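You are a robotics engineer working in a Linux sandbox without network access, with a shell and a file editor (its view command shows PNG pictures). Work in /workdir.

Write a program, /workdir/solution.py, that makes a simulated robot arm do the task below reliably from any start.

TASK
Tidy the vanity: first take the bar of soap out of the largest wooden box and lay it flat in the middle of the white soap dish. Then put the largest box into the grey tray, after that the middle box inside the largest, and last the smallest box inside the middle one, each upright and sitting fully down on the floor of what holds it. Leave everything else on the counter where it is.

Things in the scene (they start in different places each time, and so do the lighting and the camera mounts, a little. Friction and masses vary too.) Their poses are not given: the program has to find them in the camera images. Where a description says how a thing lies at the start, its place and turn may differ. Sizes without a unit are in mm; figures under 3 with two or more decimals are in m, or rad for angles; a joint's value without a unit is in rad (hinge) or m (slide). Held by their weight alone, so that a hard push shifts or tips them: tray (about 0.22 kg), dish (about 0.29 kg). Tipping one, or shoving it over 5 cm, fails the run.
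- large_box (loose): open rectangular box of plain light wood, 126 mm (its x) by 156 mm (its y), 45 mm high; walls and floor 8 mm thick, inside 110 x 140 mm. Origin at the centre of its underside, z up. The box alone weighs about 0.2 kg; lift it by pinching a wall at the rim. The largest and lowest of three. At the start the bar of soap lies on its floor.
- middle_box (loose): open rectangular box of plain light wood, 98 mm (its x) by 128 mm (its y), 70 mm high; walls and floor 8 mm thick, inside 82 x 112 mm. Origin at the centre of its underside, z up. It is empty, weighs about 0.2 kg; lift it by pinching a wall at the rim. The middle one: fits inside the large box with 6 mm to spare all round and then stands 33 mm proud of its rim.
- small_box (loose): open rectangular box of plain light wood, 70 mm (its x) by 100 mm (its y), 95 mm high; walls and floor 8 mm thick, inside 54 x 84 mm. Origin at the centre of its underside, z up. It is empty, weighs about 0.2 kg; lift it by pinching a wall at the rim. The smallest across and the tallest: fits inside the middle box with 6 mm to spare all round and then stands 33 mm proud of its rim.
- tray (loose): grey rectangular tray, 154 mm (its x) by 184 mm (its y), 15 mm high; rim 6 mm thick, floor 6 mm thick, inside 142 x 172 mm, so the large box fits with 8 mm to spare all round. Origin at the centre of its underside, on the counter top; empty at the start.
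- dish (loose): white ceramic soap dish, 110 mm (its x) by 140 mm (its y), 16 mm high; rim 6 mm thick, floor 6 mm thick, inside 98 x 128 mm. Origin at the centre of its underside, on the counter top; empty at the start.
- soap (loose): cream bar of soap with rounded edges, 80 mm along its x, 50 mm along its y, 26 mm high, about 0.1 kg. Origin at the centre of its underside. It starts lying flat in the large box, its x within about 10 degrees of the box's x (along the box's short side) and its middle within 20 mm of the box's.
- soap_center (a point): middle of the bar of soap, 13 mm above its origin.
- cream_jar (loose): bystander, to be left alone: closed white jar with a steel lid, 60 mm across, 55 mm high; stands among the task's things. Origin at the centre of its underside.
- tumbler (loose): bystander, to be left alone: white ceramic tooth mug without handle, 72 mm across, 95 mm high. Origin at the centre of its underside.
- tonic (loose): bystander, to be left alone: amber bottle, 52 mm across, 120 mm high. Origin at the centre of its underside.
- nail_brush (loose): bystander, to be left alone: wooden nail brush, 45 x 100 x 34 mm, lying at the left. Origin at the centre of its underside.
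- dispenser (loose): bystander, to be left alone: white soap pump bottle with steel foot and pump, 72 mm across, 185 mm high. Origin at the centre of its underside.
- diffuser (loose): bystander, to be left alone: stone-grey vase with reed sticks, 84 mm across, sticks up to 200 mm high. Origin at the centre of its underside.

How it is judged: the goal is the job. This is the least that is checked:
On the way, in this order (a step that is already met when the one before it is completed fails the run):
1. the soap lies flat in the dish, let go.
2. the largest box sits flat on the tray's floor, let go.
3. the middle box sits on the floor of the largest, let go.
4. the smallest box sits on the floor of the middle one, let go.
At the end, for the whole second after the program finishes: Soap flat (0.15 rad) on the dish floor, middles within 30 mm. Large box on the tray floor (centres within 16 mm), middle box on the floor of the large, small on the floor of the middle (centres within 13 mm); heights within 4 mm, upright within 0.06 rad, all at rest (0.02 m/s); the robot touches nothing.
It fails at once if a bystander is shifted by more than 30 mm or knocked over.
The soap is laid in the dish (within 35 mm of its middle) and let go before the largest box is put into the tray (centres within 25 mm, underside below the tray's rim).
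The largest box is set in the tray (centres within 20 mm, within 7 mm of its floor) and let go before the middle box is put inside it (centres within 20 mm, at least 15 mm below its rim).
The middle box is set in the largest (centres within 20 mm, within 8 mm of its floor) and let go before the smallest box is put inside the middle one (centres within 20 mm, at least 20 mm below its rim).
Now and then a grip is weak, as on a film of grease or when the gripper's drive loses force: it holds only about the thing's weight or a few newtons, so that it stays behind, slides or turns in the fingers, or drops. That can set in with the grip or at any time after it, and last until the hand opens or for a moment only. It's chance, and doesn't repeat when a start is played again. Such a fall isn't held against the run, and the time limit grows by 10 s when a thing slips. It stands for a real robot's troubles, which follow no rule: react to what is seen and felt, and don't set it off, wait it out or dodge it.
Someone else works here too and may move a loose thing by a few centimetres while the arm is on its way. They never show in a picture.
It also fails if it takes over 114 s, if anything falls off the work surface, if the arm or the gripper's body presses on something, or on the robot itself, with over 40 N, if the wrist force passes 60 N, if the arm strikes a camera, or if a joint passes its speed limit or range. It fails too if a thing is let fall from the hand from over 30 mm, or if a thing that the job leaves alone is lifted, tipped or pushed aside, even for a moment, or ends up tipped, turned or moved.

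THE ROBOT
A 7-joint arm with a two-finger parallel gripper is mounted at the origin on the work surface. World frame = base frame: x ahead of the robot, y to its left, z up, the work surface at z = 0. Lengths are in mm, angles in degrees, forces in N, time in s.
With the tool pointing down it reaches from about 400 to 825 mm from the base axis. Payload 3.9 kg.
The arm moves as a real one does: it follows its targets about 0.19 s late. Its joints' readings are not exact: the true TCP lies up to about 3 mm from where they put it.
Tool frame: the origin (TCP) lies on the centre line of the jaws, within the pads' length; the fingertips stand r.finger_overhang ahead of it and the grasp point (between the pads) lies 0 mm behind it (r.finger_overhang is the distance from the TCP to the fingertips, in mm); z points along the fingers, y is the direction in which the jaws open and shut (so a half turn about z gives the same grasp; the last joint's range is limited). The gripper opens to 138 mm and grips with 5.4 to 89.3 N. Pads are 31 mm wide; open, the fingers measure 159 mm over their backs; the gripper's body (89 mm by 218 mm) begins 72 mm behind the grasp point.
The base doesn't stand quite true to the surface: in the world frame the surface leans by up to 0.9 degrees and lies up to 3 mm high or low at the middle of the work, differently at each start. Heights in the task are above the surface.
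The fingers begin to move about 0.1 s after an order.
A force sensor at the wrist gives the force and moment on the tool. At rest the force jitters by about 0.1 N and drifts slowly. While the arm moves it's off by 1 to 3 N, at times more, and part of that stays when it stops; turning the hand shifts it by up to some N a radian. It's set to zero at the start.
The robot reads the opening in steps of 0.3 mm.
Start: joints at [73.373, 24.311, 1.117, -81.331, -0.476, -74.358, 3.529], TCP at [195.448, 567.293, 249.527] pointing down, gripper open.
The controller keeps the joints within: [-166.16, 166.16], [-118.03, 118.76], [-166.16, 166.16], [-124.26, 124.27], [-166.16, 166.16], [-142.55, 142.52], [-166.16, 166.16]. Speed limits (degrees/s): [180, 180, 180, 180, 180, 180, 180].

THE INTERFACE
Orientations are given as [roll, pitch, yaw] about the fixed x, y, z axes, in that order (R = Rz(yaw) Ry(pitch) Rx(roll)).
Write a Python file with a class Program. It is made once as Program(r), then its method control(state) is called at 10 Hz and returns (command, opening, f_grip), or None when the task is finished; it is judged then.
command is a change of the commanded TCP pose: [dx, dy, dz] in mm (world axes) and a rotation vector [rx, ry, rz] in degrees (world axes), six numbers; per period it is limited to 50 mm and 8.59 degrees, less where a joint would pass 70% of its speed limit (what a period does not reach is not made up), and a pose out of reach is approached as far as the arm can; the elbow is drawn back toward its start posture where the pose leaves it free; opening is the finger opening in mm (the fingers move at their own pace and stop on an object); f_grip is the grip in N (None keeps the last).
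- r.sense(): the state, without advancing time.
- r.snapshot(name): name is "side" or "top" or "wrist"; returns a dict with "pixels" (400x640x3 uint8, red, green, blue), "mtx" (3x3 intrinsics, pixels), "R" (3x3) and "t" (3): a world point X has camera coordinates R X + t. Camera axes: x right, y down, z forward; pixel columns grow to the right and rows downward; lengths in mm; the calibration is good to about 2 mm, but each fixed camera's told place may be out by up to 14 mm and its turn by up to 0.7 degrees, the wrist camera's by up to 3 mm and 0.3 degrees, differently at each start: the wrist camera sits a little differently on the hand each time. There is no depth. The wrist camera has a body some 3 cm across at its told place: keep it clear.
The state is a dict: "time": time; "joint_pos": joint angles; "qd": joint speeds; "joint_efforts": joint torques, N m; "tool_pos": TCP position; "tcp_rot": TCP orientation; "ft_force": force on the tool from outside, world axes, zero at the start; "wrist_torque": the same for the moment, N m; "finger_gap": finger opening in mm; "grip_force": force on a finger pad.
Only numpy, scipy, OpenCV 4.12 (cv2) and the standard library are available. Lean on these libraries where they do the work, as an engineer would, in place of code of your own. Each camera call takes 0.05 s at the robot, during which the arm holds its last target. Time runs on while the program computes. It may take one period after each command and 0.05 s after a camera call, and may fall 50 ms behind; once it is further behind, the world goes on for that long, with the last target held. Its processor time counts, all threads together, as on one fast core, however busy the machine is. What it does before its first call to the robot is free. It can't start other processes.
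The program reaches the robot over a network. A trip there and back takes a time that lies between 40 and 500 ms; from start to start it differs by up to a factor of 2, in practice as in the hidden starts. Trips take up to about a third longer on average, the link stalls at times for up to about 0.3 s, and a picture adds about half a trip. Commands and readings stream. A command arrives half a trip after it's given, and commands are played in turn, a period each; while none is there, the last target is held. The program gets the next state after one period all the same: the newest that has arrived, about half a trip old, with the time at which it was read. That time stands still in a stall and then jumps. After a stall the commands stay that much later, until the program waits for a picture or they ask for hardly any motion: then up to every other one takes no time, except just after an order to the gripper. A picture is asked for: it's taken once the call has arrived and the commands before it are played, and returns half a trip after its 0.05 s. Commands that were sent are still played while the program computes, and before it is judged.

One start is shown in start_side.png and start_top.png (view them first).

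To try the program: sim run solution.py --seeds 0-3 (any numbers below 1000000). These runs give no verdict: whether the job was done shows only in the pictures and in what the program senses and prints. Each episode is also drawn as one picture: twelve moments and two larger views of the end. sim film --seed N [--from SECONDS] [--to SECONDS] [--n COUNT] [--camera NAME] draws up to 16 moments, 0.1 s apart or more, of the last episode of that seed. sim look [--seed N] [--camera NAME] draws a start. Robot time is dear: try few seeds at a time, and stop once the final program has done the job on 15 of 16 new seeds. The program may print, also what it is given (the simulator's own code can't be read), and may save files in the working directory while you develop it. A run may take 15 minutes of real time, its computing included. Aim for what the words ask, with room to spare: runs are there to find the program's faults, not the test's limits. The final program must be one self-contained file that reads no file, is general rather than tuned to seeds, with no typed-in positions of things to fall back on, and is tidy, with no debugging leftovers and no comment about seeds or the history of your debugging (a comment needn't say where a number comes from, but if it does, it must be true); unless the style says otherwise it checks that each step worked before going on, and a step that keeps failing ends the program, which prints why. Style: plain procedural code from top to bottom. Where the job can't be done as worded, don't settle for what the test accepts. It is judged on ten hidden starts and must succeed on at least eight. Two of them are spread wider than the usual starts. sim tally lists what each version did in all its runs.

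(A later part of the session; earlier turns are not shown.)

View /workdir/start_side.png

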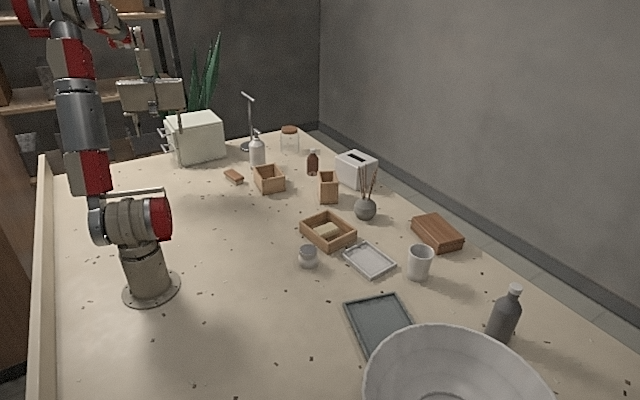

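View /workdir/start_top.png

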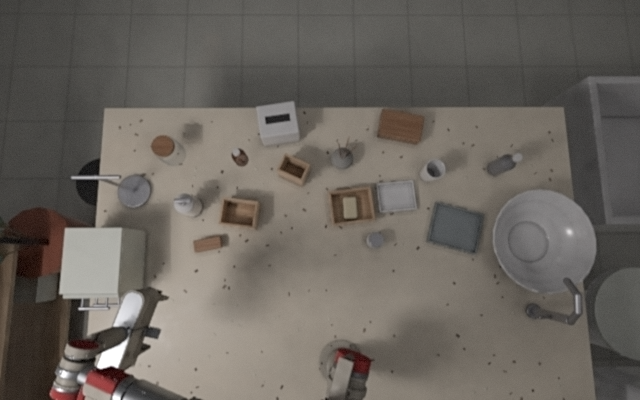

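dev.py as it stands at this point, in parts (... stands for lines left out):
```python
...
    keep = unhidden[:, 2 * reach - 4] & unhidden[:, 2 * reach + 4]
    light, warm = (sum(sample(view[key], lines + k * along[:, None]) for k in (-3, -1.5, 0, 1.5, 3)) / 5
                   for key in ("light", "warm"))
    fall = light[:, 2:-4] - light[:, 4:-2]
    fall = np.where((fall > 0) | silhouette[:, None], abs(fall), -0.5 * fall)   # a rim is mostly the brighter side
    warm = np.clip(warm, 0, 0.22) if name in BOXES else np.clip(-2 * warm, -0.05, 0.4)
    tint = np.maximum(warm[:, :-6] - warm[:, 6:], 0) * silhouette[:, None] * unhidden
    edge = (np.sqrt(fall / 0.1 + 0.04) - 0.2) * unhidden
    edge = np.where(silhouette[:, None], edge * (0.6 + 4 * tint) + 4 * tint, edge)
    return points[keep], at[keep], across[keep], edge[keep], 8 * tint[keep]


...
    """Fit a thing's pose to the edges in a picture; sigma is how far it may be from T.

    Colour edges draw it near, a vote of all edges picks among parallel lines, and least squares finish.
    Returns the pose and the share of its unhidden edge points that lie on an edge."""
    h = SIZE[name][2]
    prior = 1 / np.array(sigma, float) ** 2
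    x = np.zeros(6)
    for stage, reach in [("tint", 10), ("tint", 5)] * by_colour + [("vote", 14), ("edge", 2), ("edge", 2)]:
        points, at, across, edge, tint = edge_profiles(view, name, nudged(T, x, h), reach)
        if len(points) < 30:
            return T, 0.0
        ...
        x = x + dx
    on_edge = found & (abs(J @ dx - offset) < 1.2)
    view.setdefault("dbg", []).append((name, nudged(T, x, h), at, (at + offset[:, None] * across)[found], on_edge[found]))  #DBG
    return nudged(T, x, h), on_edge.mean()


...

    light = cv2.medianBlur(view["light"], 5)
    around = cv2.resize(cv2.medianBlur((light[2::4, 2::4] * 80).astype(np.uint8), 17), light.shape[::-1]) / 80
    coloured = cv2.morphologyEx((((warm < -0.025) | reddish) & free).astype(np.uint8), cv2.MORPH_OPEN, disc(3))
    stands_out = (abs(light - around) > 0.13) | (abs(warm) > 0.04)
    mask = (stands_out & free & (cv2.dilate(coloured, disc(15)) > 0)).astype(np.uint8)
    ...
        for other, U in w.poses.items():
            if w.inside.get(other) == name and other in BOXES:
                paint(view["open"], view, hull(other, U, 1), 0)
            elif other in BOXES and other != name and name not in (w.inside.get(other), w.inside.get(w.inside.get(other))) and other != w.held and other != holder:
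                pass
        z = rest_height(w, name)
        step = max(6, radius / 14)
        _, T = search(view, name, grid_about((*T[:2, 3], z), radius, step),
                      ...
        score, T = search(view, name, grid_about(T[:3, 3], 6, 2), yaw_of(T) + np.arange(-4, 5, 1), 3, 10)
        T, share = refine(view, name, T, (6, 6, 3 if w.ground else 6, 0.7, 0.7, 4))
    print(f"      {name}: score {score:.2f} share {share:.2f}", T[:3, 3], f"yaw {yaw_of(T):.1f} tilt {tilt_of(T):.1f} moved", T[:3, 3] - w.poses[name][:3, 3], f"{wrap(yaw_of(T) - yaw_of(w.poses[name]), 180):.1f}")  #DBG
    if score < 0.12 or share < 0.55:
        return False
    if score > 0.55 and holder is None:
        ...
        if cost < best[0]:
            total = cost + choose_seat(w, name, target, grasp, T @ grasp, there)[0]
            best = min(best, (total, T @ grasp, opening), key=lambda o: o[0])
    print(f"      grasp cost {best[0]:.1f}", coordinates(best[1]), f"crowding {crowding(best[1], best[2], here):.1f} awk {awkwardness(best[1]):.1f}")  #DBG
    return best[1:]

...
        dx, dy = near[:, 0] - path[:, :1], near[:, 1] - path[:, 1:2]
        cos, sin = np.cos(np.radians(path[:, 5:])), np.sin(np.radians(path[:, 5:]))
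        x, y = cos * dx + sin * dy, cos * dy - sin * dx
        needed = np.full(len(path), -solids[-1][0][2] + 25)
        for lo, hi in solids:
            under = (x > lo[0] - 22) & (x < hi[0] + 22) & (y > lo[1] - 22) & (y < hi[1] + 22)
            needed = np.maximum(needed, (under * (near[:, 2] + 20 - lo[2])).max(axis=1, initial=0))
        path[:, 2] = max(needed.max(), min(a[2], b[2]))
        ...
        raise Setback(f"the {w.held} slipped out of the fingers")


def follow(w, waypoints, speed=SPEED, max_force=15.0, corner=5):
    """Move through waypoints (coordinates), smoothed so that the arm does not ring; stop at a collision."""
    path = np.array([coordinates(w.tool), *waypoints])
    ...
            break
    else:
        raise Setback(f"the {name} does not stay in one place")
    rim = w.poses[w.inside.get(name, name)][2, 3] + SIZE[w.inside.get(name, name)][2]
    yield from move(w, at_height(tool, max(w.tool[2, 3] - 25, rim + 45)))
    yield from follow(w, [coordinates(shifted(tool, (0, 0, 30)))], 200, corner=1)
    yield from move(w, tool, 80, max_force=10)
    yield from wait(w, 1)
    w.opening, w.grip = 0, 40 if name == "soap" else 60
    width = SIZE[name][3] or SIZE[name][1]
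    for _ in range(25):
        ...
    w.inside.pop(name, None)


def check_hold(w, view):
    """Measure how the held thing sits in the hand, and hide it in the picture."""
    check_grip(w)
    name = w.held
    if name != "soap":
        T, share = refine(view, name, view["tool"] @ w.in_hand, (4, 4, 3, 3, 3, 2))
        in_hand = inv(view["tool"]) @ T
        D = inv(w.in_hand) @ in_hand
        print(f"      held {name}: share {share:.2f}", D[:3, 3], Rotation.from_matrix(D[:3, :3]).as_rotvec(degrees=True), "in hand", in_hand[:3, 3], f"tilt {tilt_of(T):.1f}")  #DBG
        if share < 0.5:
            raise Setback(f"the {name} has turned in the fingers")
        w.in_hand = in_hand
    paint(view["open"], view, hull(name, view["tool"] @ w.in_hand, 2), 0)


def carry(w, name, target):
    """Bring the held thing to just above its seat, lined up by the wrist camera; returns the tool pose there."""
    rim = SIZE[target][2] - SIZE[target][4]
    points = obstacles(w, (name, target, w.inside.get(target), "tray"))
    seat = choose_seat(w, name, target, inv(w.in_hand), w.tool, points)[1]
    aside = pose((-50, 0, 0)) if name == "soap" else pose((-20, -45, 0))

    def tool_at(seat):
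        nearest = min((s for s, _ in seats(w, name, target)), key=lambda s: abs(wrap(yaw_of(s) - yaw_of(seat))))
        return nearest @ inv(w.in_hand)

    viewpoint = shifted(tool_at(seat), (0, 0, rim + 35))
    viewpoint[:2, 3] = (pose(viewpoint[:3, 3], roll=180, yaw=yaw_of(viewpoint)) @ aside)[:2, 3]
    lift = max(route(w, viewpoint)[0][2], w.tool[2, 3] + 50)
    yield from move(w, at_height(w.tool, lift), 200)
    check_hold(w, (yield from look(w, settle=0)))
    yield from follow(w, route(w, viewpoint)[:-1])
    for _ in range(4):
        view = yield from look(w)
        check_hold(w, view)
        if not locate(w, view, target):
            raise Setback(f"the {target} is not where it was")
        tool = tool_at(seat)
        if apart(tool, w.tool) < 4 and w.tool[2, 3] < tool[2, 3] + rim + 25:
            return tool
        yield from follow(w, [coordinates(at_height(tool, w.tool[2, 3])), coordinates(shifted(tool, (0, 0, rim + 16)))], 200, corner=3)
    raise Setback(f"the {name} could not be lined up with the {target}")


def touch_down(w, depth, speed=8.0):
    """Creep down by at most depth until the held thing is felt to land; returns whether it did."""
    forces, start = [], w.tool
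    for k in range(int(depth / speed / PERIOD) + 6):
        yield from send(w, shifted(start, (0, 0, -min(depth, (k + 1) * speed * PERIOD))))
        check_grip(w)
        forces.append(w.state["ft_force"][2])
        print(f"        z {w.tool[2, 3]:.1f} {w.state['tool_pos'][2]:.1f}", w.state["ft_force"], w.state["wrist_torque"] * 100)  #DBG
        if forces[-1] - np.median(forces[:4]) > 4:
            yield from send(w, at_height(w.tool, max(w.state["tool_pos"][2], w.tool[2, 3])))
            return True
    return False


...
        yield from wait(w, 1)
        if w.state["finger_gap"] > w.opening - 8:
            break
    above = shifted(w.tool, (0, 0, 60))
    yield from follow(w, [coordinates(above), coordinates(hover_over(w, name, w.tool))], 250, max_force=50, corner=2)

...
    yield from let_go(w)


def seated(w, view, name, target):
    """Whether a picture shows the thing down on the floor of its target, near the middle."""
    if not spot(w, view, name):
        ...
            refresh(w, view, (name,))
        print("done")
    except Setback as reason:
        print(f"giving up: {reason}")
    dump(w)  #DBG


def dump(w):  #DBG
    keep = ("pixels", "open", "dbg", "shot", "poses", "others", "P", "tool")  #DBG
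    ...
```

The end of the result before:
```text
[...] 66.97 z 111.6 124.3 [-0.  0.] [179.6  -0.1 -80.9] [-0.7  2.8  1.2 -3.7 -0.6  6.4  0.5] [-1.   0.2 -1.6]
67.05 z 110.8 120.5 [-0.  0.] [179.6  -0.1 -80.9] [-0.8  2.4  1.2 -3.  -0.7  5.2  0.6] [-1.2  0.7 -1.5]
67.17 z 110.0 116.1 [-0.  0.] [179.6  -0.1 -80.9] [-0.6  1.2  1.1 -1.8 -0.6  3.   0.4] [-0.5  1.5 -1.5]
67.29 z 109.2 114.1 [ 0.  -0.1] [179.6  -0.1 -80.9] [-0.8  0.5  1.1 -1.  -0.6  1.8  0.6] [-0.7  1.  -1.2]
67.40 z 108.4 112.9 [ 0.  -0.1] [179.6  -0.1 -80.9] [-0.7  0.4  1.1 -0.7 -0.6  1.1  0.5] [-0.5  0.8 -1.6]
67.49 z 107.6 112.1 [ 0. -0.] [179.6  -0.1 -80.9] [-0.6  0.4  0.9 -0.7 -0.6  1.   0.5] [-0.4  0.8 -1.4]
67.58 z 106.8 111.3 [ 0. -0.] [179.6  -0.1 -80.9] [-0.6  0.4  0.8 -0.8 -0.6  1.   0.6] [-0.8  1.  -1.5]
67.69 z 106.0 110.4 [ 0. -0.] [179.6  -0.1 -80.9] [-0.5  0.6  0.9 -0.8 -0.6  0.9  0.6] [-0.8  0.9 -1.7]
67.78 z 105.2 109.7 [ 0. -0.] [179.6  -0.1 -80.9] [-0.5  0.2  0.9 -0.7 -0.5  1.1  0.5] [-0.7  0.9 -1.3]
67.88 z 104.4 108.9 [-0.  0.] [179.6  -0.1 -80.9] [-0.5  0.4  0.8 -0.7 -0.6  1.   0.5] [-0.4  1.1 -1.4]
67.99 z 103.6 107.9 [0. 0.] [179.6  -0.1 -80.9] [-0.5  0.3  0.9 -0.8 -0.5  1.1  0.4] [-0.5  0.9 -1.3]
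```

```bash
cd /workdir; python3 - <<'E'
s=open('dev.py').read()
def rep(a,b,n=1):
    global s
    assert s.count(a)>=1,a
    s=s.replace(a,b)
def between(a,b,new):
    global s
    i=s.index(a); j=s.index(b,i); s=s[:i]+new+s[j:]
rep("    fall = light[:, 2:-4] - light[:, 4:-2]\n","    fall = (light[:, 2:-4] - light[:, 4:-2]) * 4 / np.maximum(light[:, 2:-4] + light[:, 4:-2], 1.5)\n")
rep("return points[keep], at[keep], across[keep], edge[keep], 8 * tint[keep]","return points[keep], normals[keep], at[keep], across[keep], edge[keep], 8 * tint[keep]")
rep("points, at, across, edge, tint = edge_profiles","points, normals, at, across, edge, tint = edge_profiles")
rep("    return nudged(T, x, h), on_edge.mean()","    sides = [on_edge[normals[:, k] != 0] for k in (0, 1)]\n    return nudged(T, x, h), min(side.sum() / max(len(side), 20) for side in sides)")
rep("Returns the pose and the share of its unhidden edge points that lie on an edge.","Returns the pose and the share of unhidden edge points that match, on the worse pair of sides.")
rep("    coloured = cv2.morphologyEx((((warm < -0.025) | reddish) & free)","    dark = (light < around - 0.4) & (warm < 0.01)\n    coloured = cv2.morphologyEx((((warm < -0.025) | reddish | dark) & free)")
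between("            elif other in BOXES and other != name","        z = rest_height(w, name)","")
rep("score < 0.12 or share < 0.55","score < 0.12 or share < 0.45")
rep("under = (x > lo[0] - 22) & (x < hi[0] + 22) & (y > lo[1] - 22) & (y < hi[1] + 22)","under = (x > lo[0] - room) & (x < hi[0] + room) & (y > lo[1] - room) & (y < hi[1] + room)")
rep("        needed = np.full(len(path), -solids","        room = np.where(near[:, 2] < TALL, 32, 18)\n        needed = np.full(len(path), -solids")
between("def follow(","def look(",'''def follow(w, waypoints, speed=SPEED, max_force=15.0, ease=(7, 3)):
    """Move through waypoints (coordinates) at one speed or one per leg; stop at a collision or a slip.

    The steps are averaged over the numbers of periods in ease, which keeps the arm from ringing."""
    path = np.array([coordinates(w.tool), *waypoints])
    legs = np.diff(path, axis=0)
    bearing = np.diff(np.degrees(np.arctan2(path[:, 1], path[:, 0])))
    times = np.r_[0, np.cumsum(np.max([np.linalg.norm(legs[:, :3], axis=1) / speed,
                                       np.linalg.norm(legs[:, 3:], axis=1) / TURN_SPEED,
                                       abs(legs[:, 5] - bearing) / 105, np.full(len(legs), 1e-6)], axis=0))]
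    ticks = np.linspace(0, times[-1], int(np.ceil(times[-1] / PERIOD)) + 1)
    steps = np.diff([np.interp(ticks, times, column) for column in path.T], axis=1)
    shaper = np.convolve(*[np.ones(n) / n for n in ease])
    force = np.array(w.state["ft_force"])
    for c in path[0] + np.cumsum([np.convolve(step, shaper) for step in steps], axis=1).T:
        yield from send(w, pose(c[:3], *c[3:]))
        check_grip(w)
        if np.linalg.norm(w.state["ft_force"] - force) > max_force:
            raise Setback("the hand met something on its way")


def rise(w, z, then=()):
    """Go straight up, slowly at first: starting briskly, the arm swerves by several millimetres."""
    start = w.tool[2, 3]
    heights = [min(start + 8, z), min(start + 30, z), z]
    yield from follow(w, [coordinates(at_height(w.tool, h)) for h in heights] + list(then),
                      np.array([22, 80, 180] + [180] * len(then)), max_force=30, ease=(3, 2))


def travel(w, T):
    """Move to a tool pose clear of everything on the counter."""
    path = route(w, T)
    if path[0][2] > w.tool[2, 3] + 12:
        yield from follow(w, path[:1], ease=(3, 2))
    if path[-2][2] > T[2, 3] + 12:
        yield from follow(w, path[:-1])
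        yield from follow(w, path[-1:], ease=(3, 2))
    else:
        yield from follow(w, path)


''')
between("    rim = w.poses[w.inside.get(name, name)]","    w.opening, w.grip = 0,",'''    legs = [at_height(tool, w.tool[2, 3] - 25), shifted(tool, (0, 0, 40)), tool]
    yield from follow(w, [coordinates(T) for T in legs], np.array([120, 160, 70]), max_force=10, ease=(5, 2))
    yield from wait(w, 2)
''')
between("def check_hold","def touch_down",'''def check_hold(w, view):
    """Measure how the held thing sits in the hand, and hide it in the picture."""
    check_grip(w)
    name = w.held
    if name != "soap":
        expected = view["tool"] @ w.in_hand
        T, share = refine(view, name, expected, (4, 4, 3, 0.15, 0.15, 1))
        if share < 0.6:
            T, share = max([(T, share + 0.1)] + [
                refine(view, name, view["tool"] @ pose((0, 0, slide), pitch=turn) @ w.in_hand, (4, 4, 6, 4, 4, 2))
                for slide, turn in ((0, 0), (10, 0), (4, -10), (4, 10))], key=lambda fit: fit[1])
        in_hand = inv(view["tool"]) @ T
        D = inv(w.in_hand) @ in_hand  #DBG
        print(f"      held {name}: share {share:.2f}", D[:3, 3], Rotation.from_matrix(D[:3, :3]).as_rotvec(degrees=True), "in hand", in_hand[:3, 3], f"tilt {tilt_of(T):.1f}")  #DBG
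        if share < 0.4:
            raise Setback(f"the {name} has turned in the fingers")
        w.in_hand = in_hand
    paint(view["open"], view, hull(name, view["tool"] @ w.in_hand, 2), 0)


def beside(tool, x, y, z):
    """A tool pose moved level along its own x and y, and up by z."""
    return shifted(tool, pose(roll=180, yaw=yaw_of(tool))[:3, :3] @ (x, y, -z))


def carry(w, name, target):
    """Bring the held thing to just above its seat, lined up by the wrist camera; returns the tool pose there."""
    rim = SIZE[target][2] - SIZE[target][4]
    points = obstacles(w, (name, target, w.inside.get(target), "tray"))
    seat = choose_seat(w, name, target, inv(w.in_hand), w.tool, points)[1]

    def seated_tool():
        return min((s for s, _ in seats(w, name, target)), key=lambda s: abs(wrap(yaw_of(s) - yaw_of(seat)))) @ inv(w.in_hand)

    # Stopping a little to one side lets the camera see more of the target.
    offsets = ((-50, 0), (-25, 0), (0, 0)) if name == "soap" else ((-20, -40), (0, -40), (-20, -15), (0, 0))
    stops = [beside(seated_tool(), x, y, rim + 35) for x, y in offsets]
    cruise = [route(w, stop)[0][2] for stop in stops]
    k = np.argmin([z + 12 * k + 10 * awkwardness(stops[k]) for k, z in enumerate(cruise)])
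    yield from rise(w, max(cruise[k], w.tool[2, 3] + 20))
    check_hold(w, (yield from look(w, settle=0)))
    yield from follow(w, route(w, stops[k])[:-1])
    for _ in range(5):
        view = yield from look(w)
        check_hold(w, view)
        if not locate(w, view, target, radius=60):
            yield from travel(w, beside(seated_tool(), -30, -85, rim + 110))
            continue
        tool = seated_tool()
        if apart(tool, w.tool) < 4 and w.tool[2, 3] < tool[2, 3] + rim + 30:
            return tool
        yield from follow(w, [coordinates(at_height(tool, w.tool[2, 3])), coordinates(shifted(tool, (0, 0, rim + 18)))], 150)
    raise Setback(f"the {name} could not be lined up with the {target}")


''')
rep('''        print(f"        z {w.tool[2, 3]:.1f} {w.state['tool_pos'][2]:.1f}", w.state["ft_force"], w.state["wrist_torque"] * 100)  #DBG\n''','')
between("    above = shifted(w.tool, (0, 0, 60))","def seated(",'''    hover = hover_over(w, name, w.tool)
    yield from rise(w, hover[2, 3] - 20, [coordinates(hover)])


def place(w, name, target, tool):
    """Lower the held thing into its target, feel it land, and let go."""
    w.grip = 15 if name == "soap" else 22
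    legs = [at_height(tool, w.tool[2, 3] - 3), shifted(tool, (0, 0, 6))]
    yield from follow(w, [coordinates(T) for T in legs], np.array([15, 60]), max_force=10, ease=(4, 2))
    if not (yield from touch_down(w, 15)):
        raise Setback(f"the {name} did not reach the floor of the {target}")
    print(f"      landed {w.tool[2, 3] - tool[2, 3]:.1f} from expected", w.state["tool_pos"][:2] - tool[:2, 3])  #DBG
    record(w, name, at_height(w.tool @ w.in_hand, w.poses[target][2, 3] + SIZE[target][4]))
    w.inside[name] = target
    yield from let_go(w)


''')
rep('''        print(f"giving up: {reason}")
''','''        print(f"giving up: {reason}")
        yield from wait(w, 10)  #DBG
        yield from look(w)  #DBG
''')
open('dev.py','w').write(s)
E
sim run dev.py --seeds 3,9,20,23 > o.txt; grep -v "grasp cost" o.txt | cut -c1-170
```

```text
seed 3: ran (56.76 s, 0.42 s of it while the program computed)
  peaks (forces smoothed over 0.04 s; joint_speed as a share of its limit): {'wrist_N': 19.68, 'joint_speed': 0.2}; upsets: ['dish was moved 25 mm at 12.5 s']
  printed:
    {'tray': 0.77, 'dish': 0.86, 'large': 0.68, 'middle': 0.8, 'small': 0.7}
        look 1 t=4.3 [636.9 153.9 240.  180.    0.   18. ] err [-0.7  0.5 -0.1] 0.03 gap 67.8 grip 0 [-0.  -0.1 -0.6]
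          large: score 0.87 share 0.92 [676.1 179.    0.4] yaw 18.0 tilt 0.3 moved [ 2.1 13.   0.4] -0.0
          tray: score 0.60 share 0.96 [635.5 -62.3  -2.8] yaw -17.1 tilt 0.7 moved [-1.5 14.7 -2.8] 0.9
          large: score 0.86 share 0.92 [676.1 179.    0.4] yaw 18.0 tilt 0.3 moved [-0.  0. -0.] 0.0
          soap blob [674.5 188.7  25.4] 13.9 80.3 51.1
      soap t=4.3
        look 2 t=6.3 [650.2 182.7 150.  180.    0.   13.9] err [-0.6  2.3  0.4] 0.22 gap 67.8 grip 0 [-0.1  0.1 -0.6]
          large: score 0.82 share 0.92 [676.2 179.3  -1. ] yaw 17.9 tilt 0.4 moved [ 0.1  0.3 -1.4] -0.1
          soap blob [674.2 188.6  24. ] 14.4 81.1 50.4
        look 3 t=10.9 [674.2 188.6 148.  180.    0.   14.4] err [  0.2   0.  -11.2] -0.01 gap 49.9 grip 40 [-0.3 -0.5 -1.4]
        look 4 t=14.0 [ 401.2 -200.6  148.   180.     0.   -76. ] err [-0.1 -0.4  0.2] -0.11 gap 49.9 grip 40 [-0.4 -0.4 -1.7]
          dish: score 0.63 share 0.98 [ 404.  -229.4   -5.9] yaw 13.5 tilt 0.1 moved [-9.3 19.7 -5.9] -0.5
        look 5 t=16.6 [ 404.  -229.4   47.1  180.     0.   -76.5] err [0.2 0.2 0.2] 0.01 gap 49.9 grip 40 [-0.5 -0.6 -1.6]
          dish: score 0.49 share 0.93 [ 403.6 -229.7   -6.9] yaw 13.5 tilt 0.1 moved [-0.4 -0.3 -0.9] 0.0
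          landed 0.8 from expected [ 0.  -0.2]
        look 6 t=21.8 [ 397.8 -205.4  150.   180.     0.   -76.5] err [ 0.4 -2.7 -0.2] -0.17 gap 62.1 grip 0 [-0.2 -0.3 -0.7]
          dish: score 0.76 share 0.99 [ 404.  -229.4   -6.3] yaw 13.6 tilt 0.2 moved [0.4 0.3 0.5] 0.1
          soap blob [ 404.4 -229.6   16.7] -76.6 79.6 48.8
          seated soap: [ 0.3 -0.3  6. ] yaw 89.8
      large t=21.8
        look 7 t=24.8 [612.4 185.  150.  180.    0.  -72.1] err [-0.7 -0.7 -0. ] -0.03 gap 28.2 grip 0 [-0.3 -0.5 -1. ]
          large: score 0.64 share 0.92 [678.3 179.8  -0.5] yaw 17.9 tilt 0.4 moved [2.1 0.5 0.5] -0.0
          middle: score 0.98 share 0.74 [478.9  88.8  -6. ] yaw -9.3 tilt 1.2 moved [ 5.6  0.9 -6. ] 0.7
        look 8 t=29.2 [622.1 161.7 120.  180.    0.  -72.1] err [ -0.5  -0.9 -10.8] -0.09 gap 7.7 grip 60 [-0.4 -0.  -2.8]
          held large: share 0.86 [ 0.2 -0.2 -1. ] [-0.  -0.   0.4] in hand [  0.2 -59.2  35. ] tilt 0.4
        look 9 t=31.6 [ 579.2  -45.1  121.1  179.8    0.3 -107.1] err [-0.5  0.   0.1] -0.19 gap 7.7 grip 60 [-0.4 -0.3 -2.9]
          held large: share 0.83 [ 0.2  0.  -1. ] [ 0.  -0.  -0.2] in hand [  0.2 -59.4  36. ] tilt 0.1
          tray: score 0.41 share 0.93 [638.1 -63.3  -2.7] yaw -17.3 tilt 0.0 moved [ 2.7 -1.   0.1] -0.1
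        look 10 t=33.6 [ 581.6  -45.5   66.5  179.8    0.3 -107.4] err [0.1 0.  0.2] -0.01 gap 7.7 grip 60 [-0.4 -0.4 -3.1]
          held large: share 0.75 [-0.3  0.1  0.6] [ 0.   0.  -0.1] in hand [  0.1 -59.2  35.4] tilt 0.0
          tray: score 0.39 share 0.95 [637.7 -63.6  -2.9] yaw -17.2 tilt 0.1 moved [-0.4 -0.3 -0.1] 0.0
          landed 0.3 from expected [ 2.5 -0.2]
        look 11 t=38.9 [ 588.8  -22.2  150.   180.     0.  -107.4] err [-0.8 -1.7 -3.2] 0.10 gap 20.2 grip 0 [-0.5 -0.8 -0.8]
          large: score 0.72 share 0.69 [641.2 -63.6   4.2] yaw -17.1 tilt 0.6 moved [3.5 0.  1.1] 0.2
          seated large: [3.3 1.  7.1] yaw 0.2
      middle t=38.9
        look 12 t=41.2 [438.5 120.8 150.  180.    0.  -99.3] err [ 0.7  1.1 -0. ] 0.23 gap 28.2 grip 0 [-0.5 -0.8 -0.5]
          middle: score 0.74 share 0.75 [479.1  88.2  -4.7] yaw -9.6 tilt 0.4 moved [ 0.2 -0.7  1.3] -0.3
        look 13 t=45.3 [434.7  95.7 129.6 180.    0.  -99.6] err [ -0.3   0.5 -11.8] -0.07 gap 7.7 grip 60 [-0.2 -0.5 -2.1]
          held middle: share 0.83 [ 0.6 -0.4  0.1] [ 0.1  0.  -0.2] in hand [  0.4 -45.6  58.9] tilt 0.4
        look 14 t=47.7 [ 636.8  -62.2  143.5  179.6   -0.  -107.1] err [-0.3 -0.3  0. ] -0.12 gap 7.7 grip 60 [-0.7 -0.9 -2.6]
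          held middle: share 0.87 [  1.2   2.5 -13. ] [1.2 0.5 0.8] in hand [ -2.1 -46.9  71.9] tilt 1.3
          large: score 0.47 share 0.95 [640.5 -63.4   3.7] yaw -17.2 tilt 0.1 moved [-0.7  0.2 -0.5] -0.1
        look 15 t=49.7 [ 595.5  -49.4  138.5  180.1   -1.3 -107.8] err [-0.3 -1.2  0.2] -0.02 gap 7.7 grip 60 [-0.2 -0.7 -2.3]
          held middle: share 0.72 [0.  0.2 0. ] [-0.   0.  -0.1] in hand [ -2.2 -46.9  71.9] tilt 0.1
          large: score 0.39 share 0.91 [640.2 -63.3   4.3] yaw -17.1 tilt 0.1 moved [-0.2  0.1  0.6] 0.1
    giving up: the middle did not reach the floor of the large
        look 16 t=55.3 [ 595.2  -49.6   75.1  180.1   -1.2 -107.7] err [-0.1  0.  -0.3] -0.01 gap 8.0 grip 22 [-0.5 -0.6 -2.4]
    saved 215875_667
seed 9: ran (81.25 s, 0.63 s of it while the program computed)
  peaks (forces smoothed over 0.04 s; joint_speed as a share of its limit): {'wrist_N': 28.23, 'joint_speed': 0.37}; upsets: ['dish was moved 22 mm at 12.2 s']
  printed:
    {'tray': 0.73, 'dish': 0.84, 'large': 0.78, 'middle': 0.78, 'small': 0.78}
        look 1 t=4.0 [642.  289.9 240.  180.    0.  -16. ] err [-0.7  0.5 -0.3] 0.05 gap 67.8 grip 0 [-1.1 -0.1 -0.7]
          large: score 0.59 share 0.91 [649.1 282.8  -2.6] yaw -16.6 tilt 0.1 moved [-16.9  -0.2  -2.6] -0.6
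          large: score 0.63 share 0.93 [649.1 282.8  -2.6] yaw -16.6 tilt 0.1 moved [-0.  0. -0.] -0.0
          soap blob [641.  270.5  22.4] -14.3 78.3 47.3
      soap t=4.0
        look 2 t=5.9 [616.7 276.6 150.  180.    0.  -14.3] err [-0.5 -0.2  0.6] 0.03 gap 67.8 grip 0 [-1.2 -0.4 -0.3]
          large: score 0.71 share 0.90 [648.7 282.8  -3. ] yaw -16.6 tilt 0.1 moved [-0.4 -0.1 -0.4] -0.0
          soap blob [640.4 270.6  22. ] -14.2 77.3 48.0
        look 3 t=10.5 [640.4 270.6 148.  180.    0.  -14.2] err [  0.5   0.2 -11.3] -0.00 gap 49.9 grip 40 [-1.3 -0.1 -1. ]
        look 4 t=13.1 [698.4 -30.2 148.  180.    0.  -88. ] err [-0.5 -0.3  0.6] -0.05 gap 49.9 grip 40 [-1.8 -0.2 -1.2]
          dish: score 0.78 share 0.98 [686.5 -93.3  -2.4] yaw 2.5 tilt 0.1 moved [-13.6 -13.1  -2.4] 0.5
        look 5 t=15.8 [686.5 -93.3  50.6 180.    0.  -87.5] err [ 0.1 -0.   0.1] 0.00 gap 49.9 grip 40 [-1.3  0.1 -1.1]
          dish: score 0.53 share 0.85 [686.3 -93.5  -2.9] yaw 2.3 tilt 0.0 moved [-0.2 -0.2 -0.5] -0.2
          landed -5.5 from expected [ 0.5 -0.2]
        look 6 t=21.7 [685.3 -68.5 150.  180.    0.  -87.7] err [ 0.3  3.  -1.4] 0.34 gap 62.1 grip 0 [-2.1 -0.1 -0. ]
          dish: score 0.88 share 1.00 [680.  -92.7  -2.7] yaw 2.0 tilt 0.1 moved [-6.3  0.8  0.3] -0.2
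          soap blob [681.1 -93.3  20.3] -88.2 77.3 47.2
          seated soap: [ 1.1 -0.6  6. ] yaw 89.7
      large t=21.7
        look 7 t=24.6 [ 599.3  323.6  150.   180.     0.  -106.6] err [-0.9  0.7  0.2] 0.10 gap 27.8 grip 0 [-1.2  0.  -0.6]
          large: score 0.69 share 0.80 [648.5 284.   -3.7] yaw -16.6 tilt 0.4 moved [-0.2  1.3 -0.7] 0.0
        look 8 t=29.1 [ 592.   300.8  148.8  180.     0.  -106.6] err [ -0.3   1.  -10.9] 0.06 gap 7.7 grip 60 [-1.4 -0.  -1.9]
          held large: share 0.78 [-0.7  1.  -0.8] [-0. -0. -0.] in hand [ -1.  -58.3  34.8] tilt 0.3
        look 9 t=32.7 [ 378.3 -260.7  148.8  180.3    0.3  -80. ] err [ 0.3 -0.3  0.6] -0.10 gap 7.7 grip 60 [-1.6  0.1 -2.3]
          held large: share 0.90 [-0.1 -0.   0. ] [-0.  -0.   0.2] in hand [ -1.  -58.2  34.7] tilt 0.1
          tray: score 0.49 share 0.91 [ 404.5 -262.6   -1.4] yaw 10.1 tilt 0.1 moved [ 7.3 -5.4 -1.4] 0.1
        look 10 t=35.1 [ 347.2 -273.7   66.   180.2    0.3  -80.2] err [ 0.  -0.2  0.3] -0.02 gap 7.7 grip 60 [-1.4  0.  -2.8]
          held large: share 0.90 [-0.2 -0.1  0.2] [-0. -0.  0.] in hand [ -0.8 -58.   34.5] tilt 0.0
          tray: score 0.38 share 0.91 [ 404.7 -262.4   -2.7] yaw 10.4 tilt 0.1 moved [ 0.2  0.2 -1.2] 0.3
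          landed 4.9 from expected [ 0.4 -0.4]
        look 11 t=39.6 [ 343.2 -249.   150.   180.     0.   -79.9] err [ 1.7 -0.6 -0.8] 0.22 gap 19.8 grip 0 [-1.1  0.1 -0.5]
          large: score 0.74 share 0.61 [ 407.1 -264.9    7. ] yaw 10.5 tilt 0.7 moved [ 2.4 -2.5  3.6] 0.1
          seated large: [ 2.  -2.9  9.6] yaw 0.1
      middle t=39.6
        look 12 t=43.9 [370.4 172.6 150.  180.    0.   14. ] err [-0.2  0.2  1.8] -0.06 gap 27.8 grip 0 [-1.2 -0.1 -0.2]
          middle: score 0.50 share 0.73 [386.  234.6  -0.7] yaw 14.6 tilt 0.3 moved [ 5.8 -2.2 -0.7] 0.6
          small: score 0.93 share 0.77 [433.4  44.8  -0.4] yaw -12.4 tilt 0.2 moved [ 3.2 -5.  -0.4] -0.4
        look 13 t=48.9 [401.1 176.6 279.4 180.    0.   14.6] err [ -1.1   0.7 -11.8] 0.01 gap 7.7 grip 60 [-1.1 -0.5 -2.3]
          held middle: share 0.64 [-0.4 -0.6  0.7] [-0.   0.1 -0.1] in hand [ -0.4 -59.4  58.3] tilt 0.2
        look 14 t=52.0 [ 391.1 -288.5  278.8  180.3   -0.1   10.5] err [0.8 0.3 0.4] -0.08 gap 7.7 grip 60 [-1.2 -0.2 -2.5]
          held middle: share 0.63 [-0.   0.3 -0.3] [-0.   0.1  0.1] in hand [ -0.4 -59.7  58.6] tilt 0.1
          large: score 0.57 share 0.51 [ 407.1 -265.3    9.7] yaw 10.4 tilt 0.2 moved [-0.  -0.5  2.8] -0.1
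        look 15 t=54.8 [ 418.  -324.4  131.   180.3   -0.3   10.4] err [0.3 0.2 0.1] -0.02 gap 7.7 grip 60 [-1.  -0.5 -2.2]
          held middle: share 0.67 [ 0.3 -0.7  0.7] [-0.  -0.1  0.1] in hand [ -0.1 -59.   57.9] tilt 0.1
          large: score 0.41 share 0.51 [ 406.8 -265.4    3.9] yaw 10.5 tilt 0.0 moved [-0.4 -0.  -5.8] 0.2
          landed 5.4 from expected [ 0.3 -0.2]
        look 16 t=59.9 [ 392.9 -328.3  156.9  180.     0.    10.5] err [ 2.   0.1 -0. ] 0.02 gap 19.8 grip 0 [-1.2 -0.3 -0.3]
          large: score 0.47 share 0.49 [ 406.8 -264.7    4.3] yaw 10.3 tilt 0.0 moved [0.1 0.6 0.4] -0.2
          middle: score 1.00 share 0.70 [ 407.5 -264.3   14.4] yaw 10.7 tilt 0.2 moved [0.7 0.5 2.2] 0.5
          seated middle: [ 0.8  0.3 10.2] yaw 0.5
      small t=59.9
        look 17 t=63.7 [458.3  13.7 169.6 180.    0.   77.6] err [ 1.1 -1.3  1.9] -0.10 gap 28.2 grip 0 [-0.7 -0.2  0.3]
          small: score 0.62 share 0.86 [433.7  44.2  -1.6] yaw -12.7 tilt 0.3 moved [ 0.3 -0.6 -1.1] -0.3
        look 18 t=68.6 [463.9  37.4 304.3 180.    0.   77.3] err [ -0.3   0.5 -11.7] 0.01 gap 7.7 grip 60 [-0.4 -0.7 -1.3]
          held small: share 0.68 [0.3 0.5 0.5] [-0.1 -0.   0. ] in hand [  0.5 -30.7  83.5] tilt 0.2
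        look 19 t=71.2 [ 402.  -285.8  303.8  179.7   -0.1  100.7] err [0.3 1.1 0.7] 0.10 gap 7.7 grip 60 [-1.  -0.2 -2.1]
          held small: share 0.65 [-0.  -0.1 -0. ] [-0. -0. -0.] in hand [  0.4 -30.8  83.5] tilt 0.2
          large: score 0.34 share 0.97 [ 407.6 -263.     7.3] yaw 10.3 tilt 0.2 moved [0.8 1.7 3. ] 0.1
          middle: score 1.00 share 0.80 [ 409.1 -264.    17.6] yaw 10.3 tilt 0.2 moved [ 0.7 -1.5  0.2] -0.5
        look 20 t=74.0 [ 439.1 -259.3  189.3  179.7   -0.2  100.3] err [0.1 0.2 0.2] 0.03 gap 7.7 grip 60 [-0.8  0.3 -2.8]
          held small: share 0.67 [0.2 0.2 0.4] [ 0. -0. -0.] in hand [  0.6 -30.5  83.2] tilt 0.1
          large: score 0.51 share 0.89 [ 407.9 -262.9    4.3] yaw 10.2 tilt 0.0 moved [ 0.3  0.1 -3. ] -0.1
          middle: score 1.00 share 0.54 [ 409.5 -262.6   14.8] yaw 10.6 tilt 0.2 moved [0.1 1.3 0.2] 0.5
          landed 0.6 from expected [0.6 0.4]
        look 21 t=79.7 [ 443.9 -282.5  192.8  180.     0.   100.6] err [-0.6  0.2  0. ] -0.14 gap 20.2 grip 0 [-0.4  0.2 -0.2]
          large: score 0.48 share 0.97 [ 407.9 -262.4    3.2] yaw 10.1 tilt 0.1 moved [-0.1  0.6 -1.1] -0.1
          middle: score 1.00 share 0.79 [ 409.2 -263.6   14.8] yaw 10.2 tilt 0.2 moved [-0.2 -1.5  1. ] -0.3
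          small: score 1.00 share 0.70 [ 410.3 -262.1   24. ] yaw 10.5 tilt 0.1 moved [1.2 1.5 1.3] 0.3
          seated small: [1.4 1.2 9.3] yaw 0.3
    done
    saved 215903_524
seed 20: ran (49.88 s, 0.42 s of it while the program computed)
  peaks (forces smoothed over 0.04 s; joint_speed as a share of its limit): {'wrist_N': 15.42, 'joint_speed': 0.25}; upsets: ['dish was moved 26 mm at 12.2 s']
  printed:
    {'tray': 0.63, 'dish': 0.75, 'large': 0.82, 'middle': 0.76, 'small': 0.81}
        look 1 t=3.6 [522.1 387.4 240.  180.    0.    6. ] err [-0.2  0.4 -0.7] -0.02 gap 67.8 grip 0 [ 0.7 -0.2 -1.6]
          large: score 0.91 share 1.00 [547.5 404.9  -4.2] yaw 6.4 tilt 0.4 moved [ 0.5 14.9 -4.2] 0.4
          small: score 0.97 share 0.99 [604.  212.4  -1.9] yaw -7.0 tilt 0.1 moved [ 1.  12.4 -1.9] 1.0
          large: score 0.97 share 1.00 [547.5 404.9  -4.2] yaw 6.4 tilt 0.3 moved [-0.  0. -0.] 0.0
          soap blob [544.7 387.6  20.8] 11.9 81.6 52.0
      soap t=3.6
        look 2 t=5.6 [520.2 382.5 150.  180.    0.   11.9] err [0.2 0.1 0.3] 0.04 gap 67.8 grip 0 [ 0.5  0.2 -1.4]
          large: score 0.85 share 0.92 [547.7 404.2  -3.7] yaw 6.4 tilt 0.3 moved [ 0.2 -0.7  0.5] 0.0
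          soap blob [544.7 387.4  21.3] 11.9 80.8 51.5
          small: score 0.71 share 0.99 [604.  212.2  -1.4] yaw -6.9 tilt 0.1 moved [-0.1 -0.2  0.5] 0.1
        look 3 t=10.1 [544.7 387.4 162.1 180.  -15.   11.9] err [  0.   -0.2 -11.2] -0.05 gap 49.9 grip 40 [ 0.4  0.2 -2.3]
        look 4 t=13.5 [ 520.8 -159.9  162.1  180.   -15.   -82. ] err [-0.7  0.6 -0.1] -0.01 gap 49.9 grip 40 [ 0.4 -1.  -2.2]
          dish: score 0.54 share 0.97 [ 510.2 -189.5    2. ] yaw 6.9 tilt 0.1 moved [-17.6  19.9   2. ] -1.1
        look 5 t=16.0 [ 510.2 -189.5   57.1  180.   -15.   -83.1] err [-0.  -0.2 -0.1] 0.00 gap 49.9 grip 40 [ 0.7 -1.2 -2.1]
          dish: score 0.49 share 0.97 [ 509.9 -189.8    2.2] yaw 7.0 tilt 0.1 moved [-0.3 -0.3  0.2] 0.1
          landed 0.1 from expected [ 0.8 -0.6]
        look 6 t=21.1 [ 506.9 -165.   150.   180.    -0.   -83. ] err [-0.4 -2.1 -1.2] 0.03 gap 62.1 grip 0 [ 0.8 -1.6 -1.6]
          dish: score 0.90 share 1.00 [ 509.8 -189.7    1.7] yaw 7.0 tilt 0.4 moved [-0.1  0.1 -0.4] -0.0
          soap blob [ 512.5 -191.5   24.7] -82.9 78.0 48.1
          seated soap: [ 2.4 -2.1  6. ] yaw -89.9
      large t=21.1
        look 7 t=24.6 [486.3 422.4 150.  180.    0.  -83.6] err [-5.   6.5 -0.2] 0.85 gap 28.2 grip 0 [ 0.3 -0.5 -2.5]
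          large: score 0.83 share 0.92 [550.  405.4  -3.1] yaw 6.6 tilt 0.4 moved [2.2 1.2 0.6] 0.1
        look 8 t=29.0 [491.3 398.7 148.2 180.    0.  -83.4] err [  0.1  -0.8 -10.8] -0.08 gap 7.7 grip 60 [-0.2 -1.  -3. ]
          held large: share 0.92 [ 0.8 -0.5 -1. ] [-0.   0.   0.1] in hand [  0.5 -59.8  35. ] tilt 0.5
        look 9 t=33.0 [ 329.8 -301.7  149.3  179.6    0.   -92. ] err [-0.1  0.3  0.1] -0.26 gap 7.7 grip 60 [ 0.4 -1.4 -4.6]
          held large: share 0.90 [ 0.2  0.2 -0.1] [-0. -0. -0.] in hand [  0.3 -60.   35.2] tilt 0.2
          tray: score 0.56 share 0.98 [ 353.1 -315.6    1.1] yaw -1.2 tilt 0.4 moved [5.3 6.8 1.1] 0.8
        look 10 t=35.3 [ 293.4 -314.    69.7  179.5    0.   -91.3] err [ 0.  -0.2  0.5] -0.01 gap 7.7 grip 60 [ 0.5 -1.6 -3.6]
          held large: share 0.96 [-0.1 -0.   0.1] [ 0.  -0.   0.1] in hand [  0.3 -59.9  35.1] tilt 0.0
          tray: score 0.39 share 0.98 [ 352.5 -315.6    1.5] yaw -1.0 tilt 0.0 moved [-0.6 -0.   0.4] 0.2
          landed 4.7 from expected [ 0.3 -0.5]
        look 11 t=39.8 [ 293.4 -289.1  150.   180.     0.   -91.2] err [ 4.4 -0.5  0.5] 0.48 gap 20.2 grip 0 [ 0.2 -0.5 -1.7]
          large: score 0.75 share 0.84 [ 352.9 -316.3    9.6] yaw -1.0 tilt 0.2 moved [ 0.3 -0.6  2.1] -0.0
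          seated large: [ 0.4 -0.6  8.1] yaw -0.0
      middle t=39.8
        look 12 t=42.7 [533.6  22.3 150.  180.    0.  -74. ] err [ 0.1 -1.2 -0.1] -0.06 gap 28.2 grip 0 [ 0.7 -1.  -1.8]
          middle: score 0.66 share 0.87 [587.1   9.7   1.2] yaw 16.8 tilt 0.7 moved [ 3.3 -1.   1.2] 0.8
        look 13 t=46.7 [544.   -3.4 134.8 180.    0.  -73.2] err [  0.4   0.5 -11.1] -0.04 gap 0.3 grip 0 [ 0.2 -1.1 -1.8]
    giving up: the middle slipped out of the fingers
        look 14 t=48.5 [544.   -3.4 134.8 180.    0.  -73.2] err [ 0.1 -0.3  0.1] -0.00 gap 0.3 grip 0 [ 0.4 -1.2 -1.6]
    saved 215877_809
seed 23: ran (65.57 s, 0.53 s of it while the program computed)
  peaks (forces smoothed over 0.04 s; joint_speed as a share of its limit): {'wrist_N': 18.23, 'joint_speed': 0.25}; upsets: ['dish was moved 27 mm at 12.6 s']
  printed:
    {'tray': 0.71, 'dish': 0.83, 'large': 0.69, 'middle': 0.77, 'small': 0.79}
        look 1 t=3.5 [475.1 315.6 240.  180.    0.   -6. ] err [-0.3  0.2 -0.5] -0.03 gap 67.8 grip 0 [-0.3 -0.7  0.1]
          large: score 0.79 share 0.96 [498.1 324.6   1.3] yaw -5.8 tilt 0.2 moved [-1.9 11.6  1.3] 0.2
          large: score 0.83 share 0.96 [498.1 324.6   1.3] yaw -5.8 tilt 0.2 moved [-0. -0.  0.] -0.0
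          soap blob [497.6 317.2  26.3] -5.1 80.8 51.3
      soap t=3.5
        look 2 t=5.4 [472.7 319.5 150.  180.    0.   -5.1] err [ 0.1 -0.   0. ] 0.01 gap 67.8 grip 0 [-0.5 -0.8  0. ]
          large: score 0.78 share 0.90 [498.7 324.5   1.3] yaw -5.8 tilt 0.2 moved [ 0.6 -0.2  0. ] -0.0
          soap blob [497.1 317.5  26.3] -5.0 80.4 50.8
        look 3 t=10.2 [497.1 317.5 148.  180.    0.   -5. ] err [  0.3   0.2 -11.2] -0.01 gap 49.9 grip 20 [ 0.2 -0.8 -1. ]
        look 4 t=14.0 [ 489.  -359.9  148.   180.     0.   -76. ] err [ 0.5  0.7 -1.5] 0.03 gap 49.9 grip 20 [-1.4 -1.1 -1.1]
          dish: score 0.50 share 0.96 [ 530.8 -387.3    6.5] yaw 15.0 tilt 0.3 moved [29.7 21.1  6.5] 1.0
        look 5 t=16.6 [ 530.8 -387.3   59.5  180.     0.   -75. ] err [ 0.1 -0.1  0.1] -0.01 gap 49.9 grip 20 [-1.4 -0.9 -0.9]
          dish: score 0.44 share 0.58 [ 530.6 -387.     6.2] yaw 15.1 tilt 0.3 moved [-0.2  0.3 -0.3] 0.1
          landed -0.5 from expected [ 0.1 -0.1]
        look 6 t=22.0 [ 524.1 -362.8  150.   180.     0.   -74.9] err [2.8 0.4 0.6] 0.27 gap 62.1 grip 0 [-1.2  0.2 -0.1]
          dish: score 0.60 share 1.00 [ 530.7 -387.1    6. ] yaw 15.0 tilt 0.3 moved [ 0.1 -0.1 -0.2] -0.1
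          soap blob [ 530.5 -387.3   29. ] -75.2 78.4 48.7
          seated soap: [-0.3 -0.2  6. ] yaw 89.8
      large t=22.0
        look 7 t=25.8 [442.6 355.3 150.  180.    0.  -95.8] err [-1.3  0.9  0. ] 0.23 gap 28.2 grip 0 [-2.6 -0.5 -0.4]
          large: score 0.69 share 0.94 [501.  326.3   0.8] yaw -5.9 tilt 0.3 moved [ 2.3  1.8 -0.6] -0.1
        look 8 t=30.2 [442.3 332.4 149.5 180.    0.  -95.9] err [ -0.6  -0.1 -11. ] -0.08 gap 7.7 grip 60 [-2.3 -0.4 -1.4]
          held large: share 0.88 [ 0.6 -0.7 -0.7] [-0.   0.  -0.2] in hand [  0.7 -59.6  34.7] tilt 0.3
        look 9 t=33.3 [ 643.9 -113.3  150.3  179.9    0.3 -106. ] err [-1.   0.2  0.1] -0.06 gap 7.7 grip 60 [-1.9 -0.5 -2.2]
          held large: share 0.68 [ 0.   0.  -0.4] [-0.  0.  0.] in hand [  0.6 -59.7  35.1] tilt 0.1
          tray: score 0.35 share 1.00 [ 670.  -114.6    3.6] yaw -16.7 tilt 0.1 moved [7.9 3.8 3.6] -0.7
        look 10 t=35.8 [ 613.   -97.2   71.8  179.9    0.3 -106.6] err [0.1 0.  0.3] -0.01 gap 7.7 grip 60 [-2.2 -0.6 -2.7]
          held large: share 0.69 [-0.5  0.2  0.2] [-0.  0.  0.] in hand [  0.5 -59.2  35. ] tilt 0.0
          tray: score 0.31 share 0.72 [ 669.9 -115.2    2.5] yaw -16.5 tilt 0.1 moved [-0.1 -0.7 -1. ] 0.2
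          landed 2.4 from expected [ 0.7 -0.2]
        look 11 t=40.8 [ 620.3  -74.3  150.   180.     0.  -106.3] err [-0.2 -1.3 -2.9] 0.15 gap 20.2 grip 0 [-1.7  1.5 -0. ]
          large: score 0.66 share 0.92 [ 671.4 -115.1   10.4] yaw -16.4 tilt 0.2 moved [1.4 0.1 1.8] 0.1
          seated large: [1.3 0.5 7.8] yaw 0.1
          small: score 1.00 share 0.97 [470.  -52.2   2.8] yaw -30.3 tilt 0.6 moved [ 8.8 -3.8  2.8] 1.7
      middle t=40.8
        look 12 t=43.6 [584.1 256.6 150.  180.    0.  -98. ] err [-0.1  0.5 -0.2] 0.14 gap 28.2 grip 0 [-2.1 -0.5 -0. ]
          middle: score 0.67 share 0.99 [632.4 227.9   1.7] yaw -8.1 tilt 0.2 moved [7.3 2.2 1.7] -0.1
        look 13 t=47.5 [587.9 234.2 134.8 180.    0.  -98.1] err [ -1.1  -0.4 -11.1] 0.01 gap 7.7 grip 60 [-1.8 -0.5 -1.6]
          held middle: share 0.87 [-0.1 -0.5  0.8] [-0.  0. -0.] in hand [  0.5 -44.9  58.2] tilt 0.3
        look 14 t=50.2 [ 666.4 -113.6  149.2  180.2   -0.1 -106.4] err [-0.5  0.5  0.1] -0.02 gap 7.7 grip 60 [-2.1 -0.3 -1.7]
          held middle: share 0.77 [ 0.4  0.1 -0.9] [-0.   0.   0.2] in hand [  0.3 -45.3  59.1] tilt 0.0
          large: score 0.47 share 0.91 [ 670.1 -114.6   10.2] yaw -16.5 tilt 0.1 moved [-1.2  0.5 -0.1] -0.1
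        look 15 t=52.1 [ 626.6 -101.2  132.2  180.2   -0.  -106.6] err [-0.1 -0.   0.1] -0.06 gap 7.7 grip 60 [-2.  -0.8 -1.5]
          held middle: share 0.68 [-0.2  0.1  0.4] [-0.   0.  -0.1] in hand [  0.3 -45.1  58.7] tilt 0.0
          large: score 0.30 share 0.50 [ 671.1 -108.1    8.7] yaw -14.3 tilt 0.0 moved [ 1.   6.5 -1.5] 2.1
        look 16 t=53.8 [ 627.3  -96.5  130.3  180.2   -0.  -104.5] err [-0.  -0.1  0.1] -0.03 gap 7.7 grip 60 [-1.9 -0.5 -2.1]
          held middle: share 0.76 [-0.  -0.1 -0. ] [-0.  0.  0.] in hand [  0.3 -45.   58.7] tilt 0.0
          large: score 0.35 share 0.43 [ 669.1 -115.    10. ] yaw -14.6 tilt 0.1 moved [-2.  -6.9  1.3] -0.3
        look 17 t=57.1 [ 717.1  -88.7  222.3  180.2   -0.  -104.5] err [ 0.6 -0.2  1.9] -0.01 gap 7.7 grip 60 [-2.  -0.9 -2.1]
          held middle: share 0.82 [ 0.3  0.  -0.3] [ 0.   0.  -0.2] in hand [  0.3 -45.3  59.1] tilt 0.1
          large: score 0.71 share 0.84 [ 670.7 -114.4   11.4] yaw -16.5 tilt 0.3 moved [-0.4 -6.3  2.7] -2.1
        look 18 t=60.0 [ 627.1 -101.2  133.3  180.2   -0.  -106.5] err [0.1 0.1 0.3] -0.02 gap 7.7 grip 60 [-1.9 -0.4 -1.9]
          held middle: share 0.66 [-0.3  0.   0.3] [-0.   0.   0.1] in hand [  0.3 -45.1  58.8] tilt 0.0
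          large: score 0.30 share 0.41 [ 670.1 -108.3    8.6] yaw -13.7 tilt 0.0 moved [-0.6  6.1 -2.7] 2.8
    giving up: the middle could not be lined up with the large
        look 19 t=64.1 [ 717.3  -96.7  224.9  180.3   -0.  -106.6] err [-0.1  0.1  0.1] -0.01 gap 7.7 grip 60 [-2.  -0.6 -1.9]
    saved 215882_821
seed 3 drawn, picture: /workdir/pics/film_10_3.png
seed 9 drawn, picture: /workdir/pics/film_10_9.png
seed 20 drawn, picture: /workdir/pics/film_10_20.png
seed 23 drawn, picture: /workdir/pics/film_10_23.png
4 run
```

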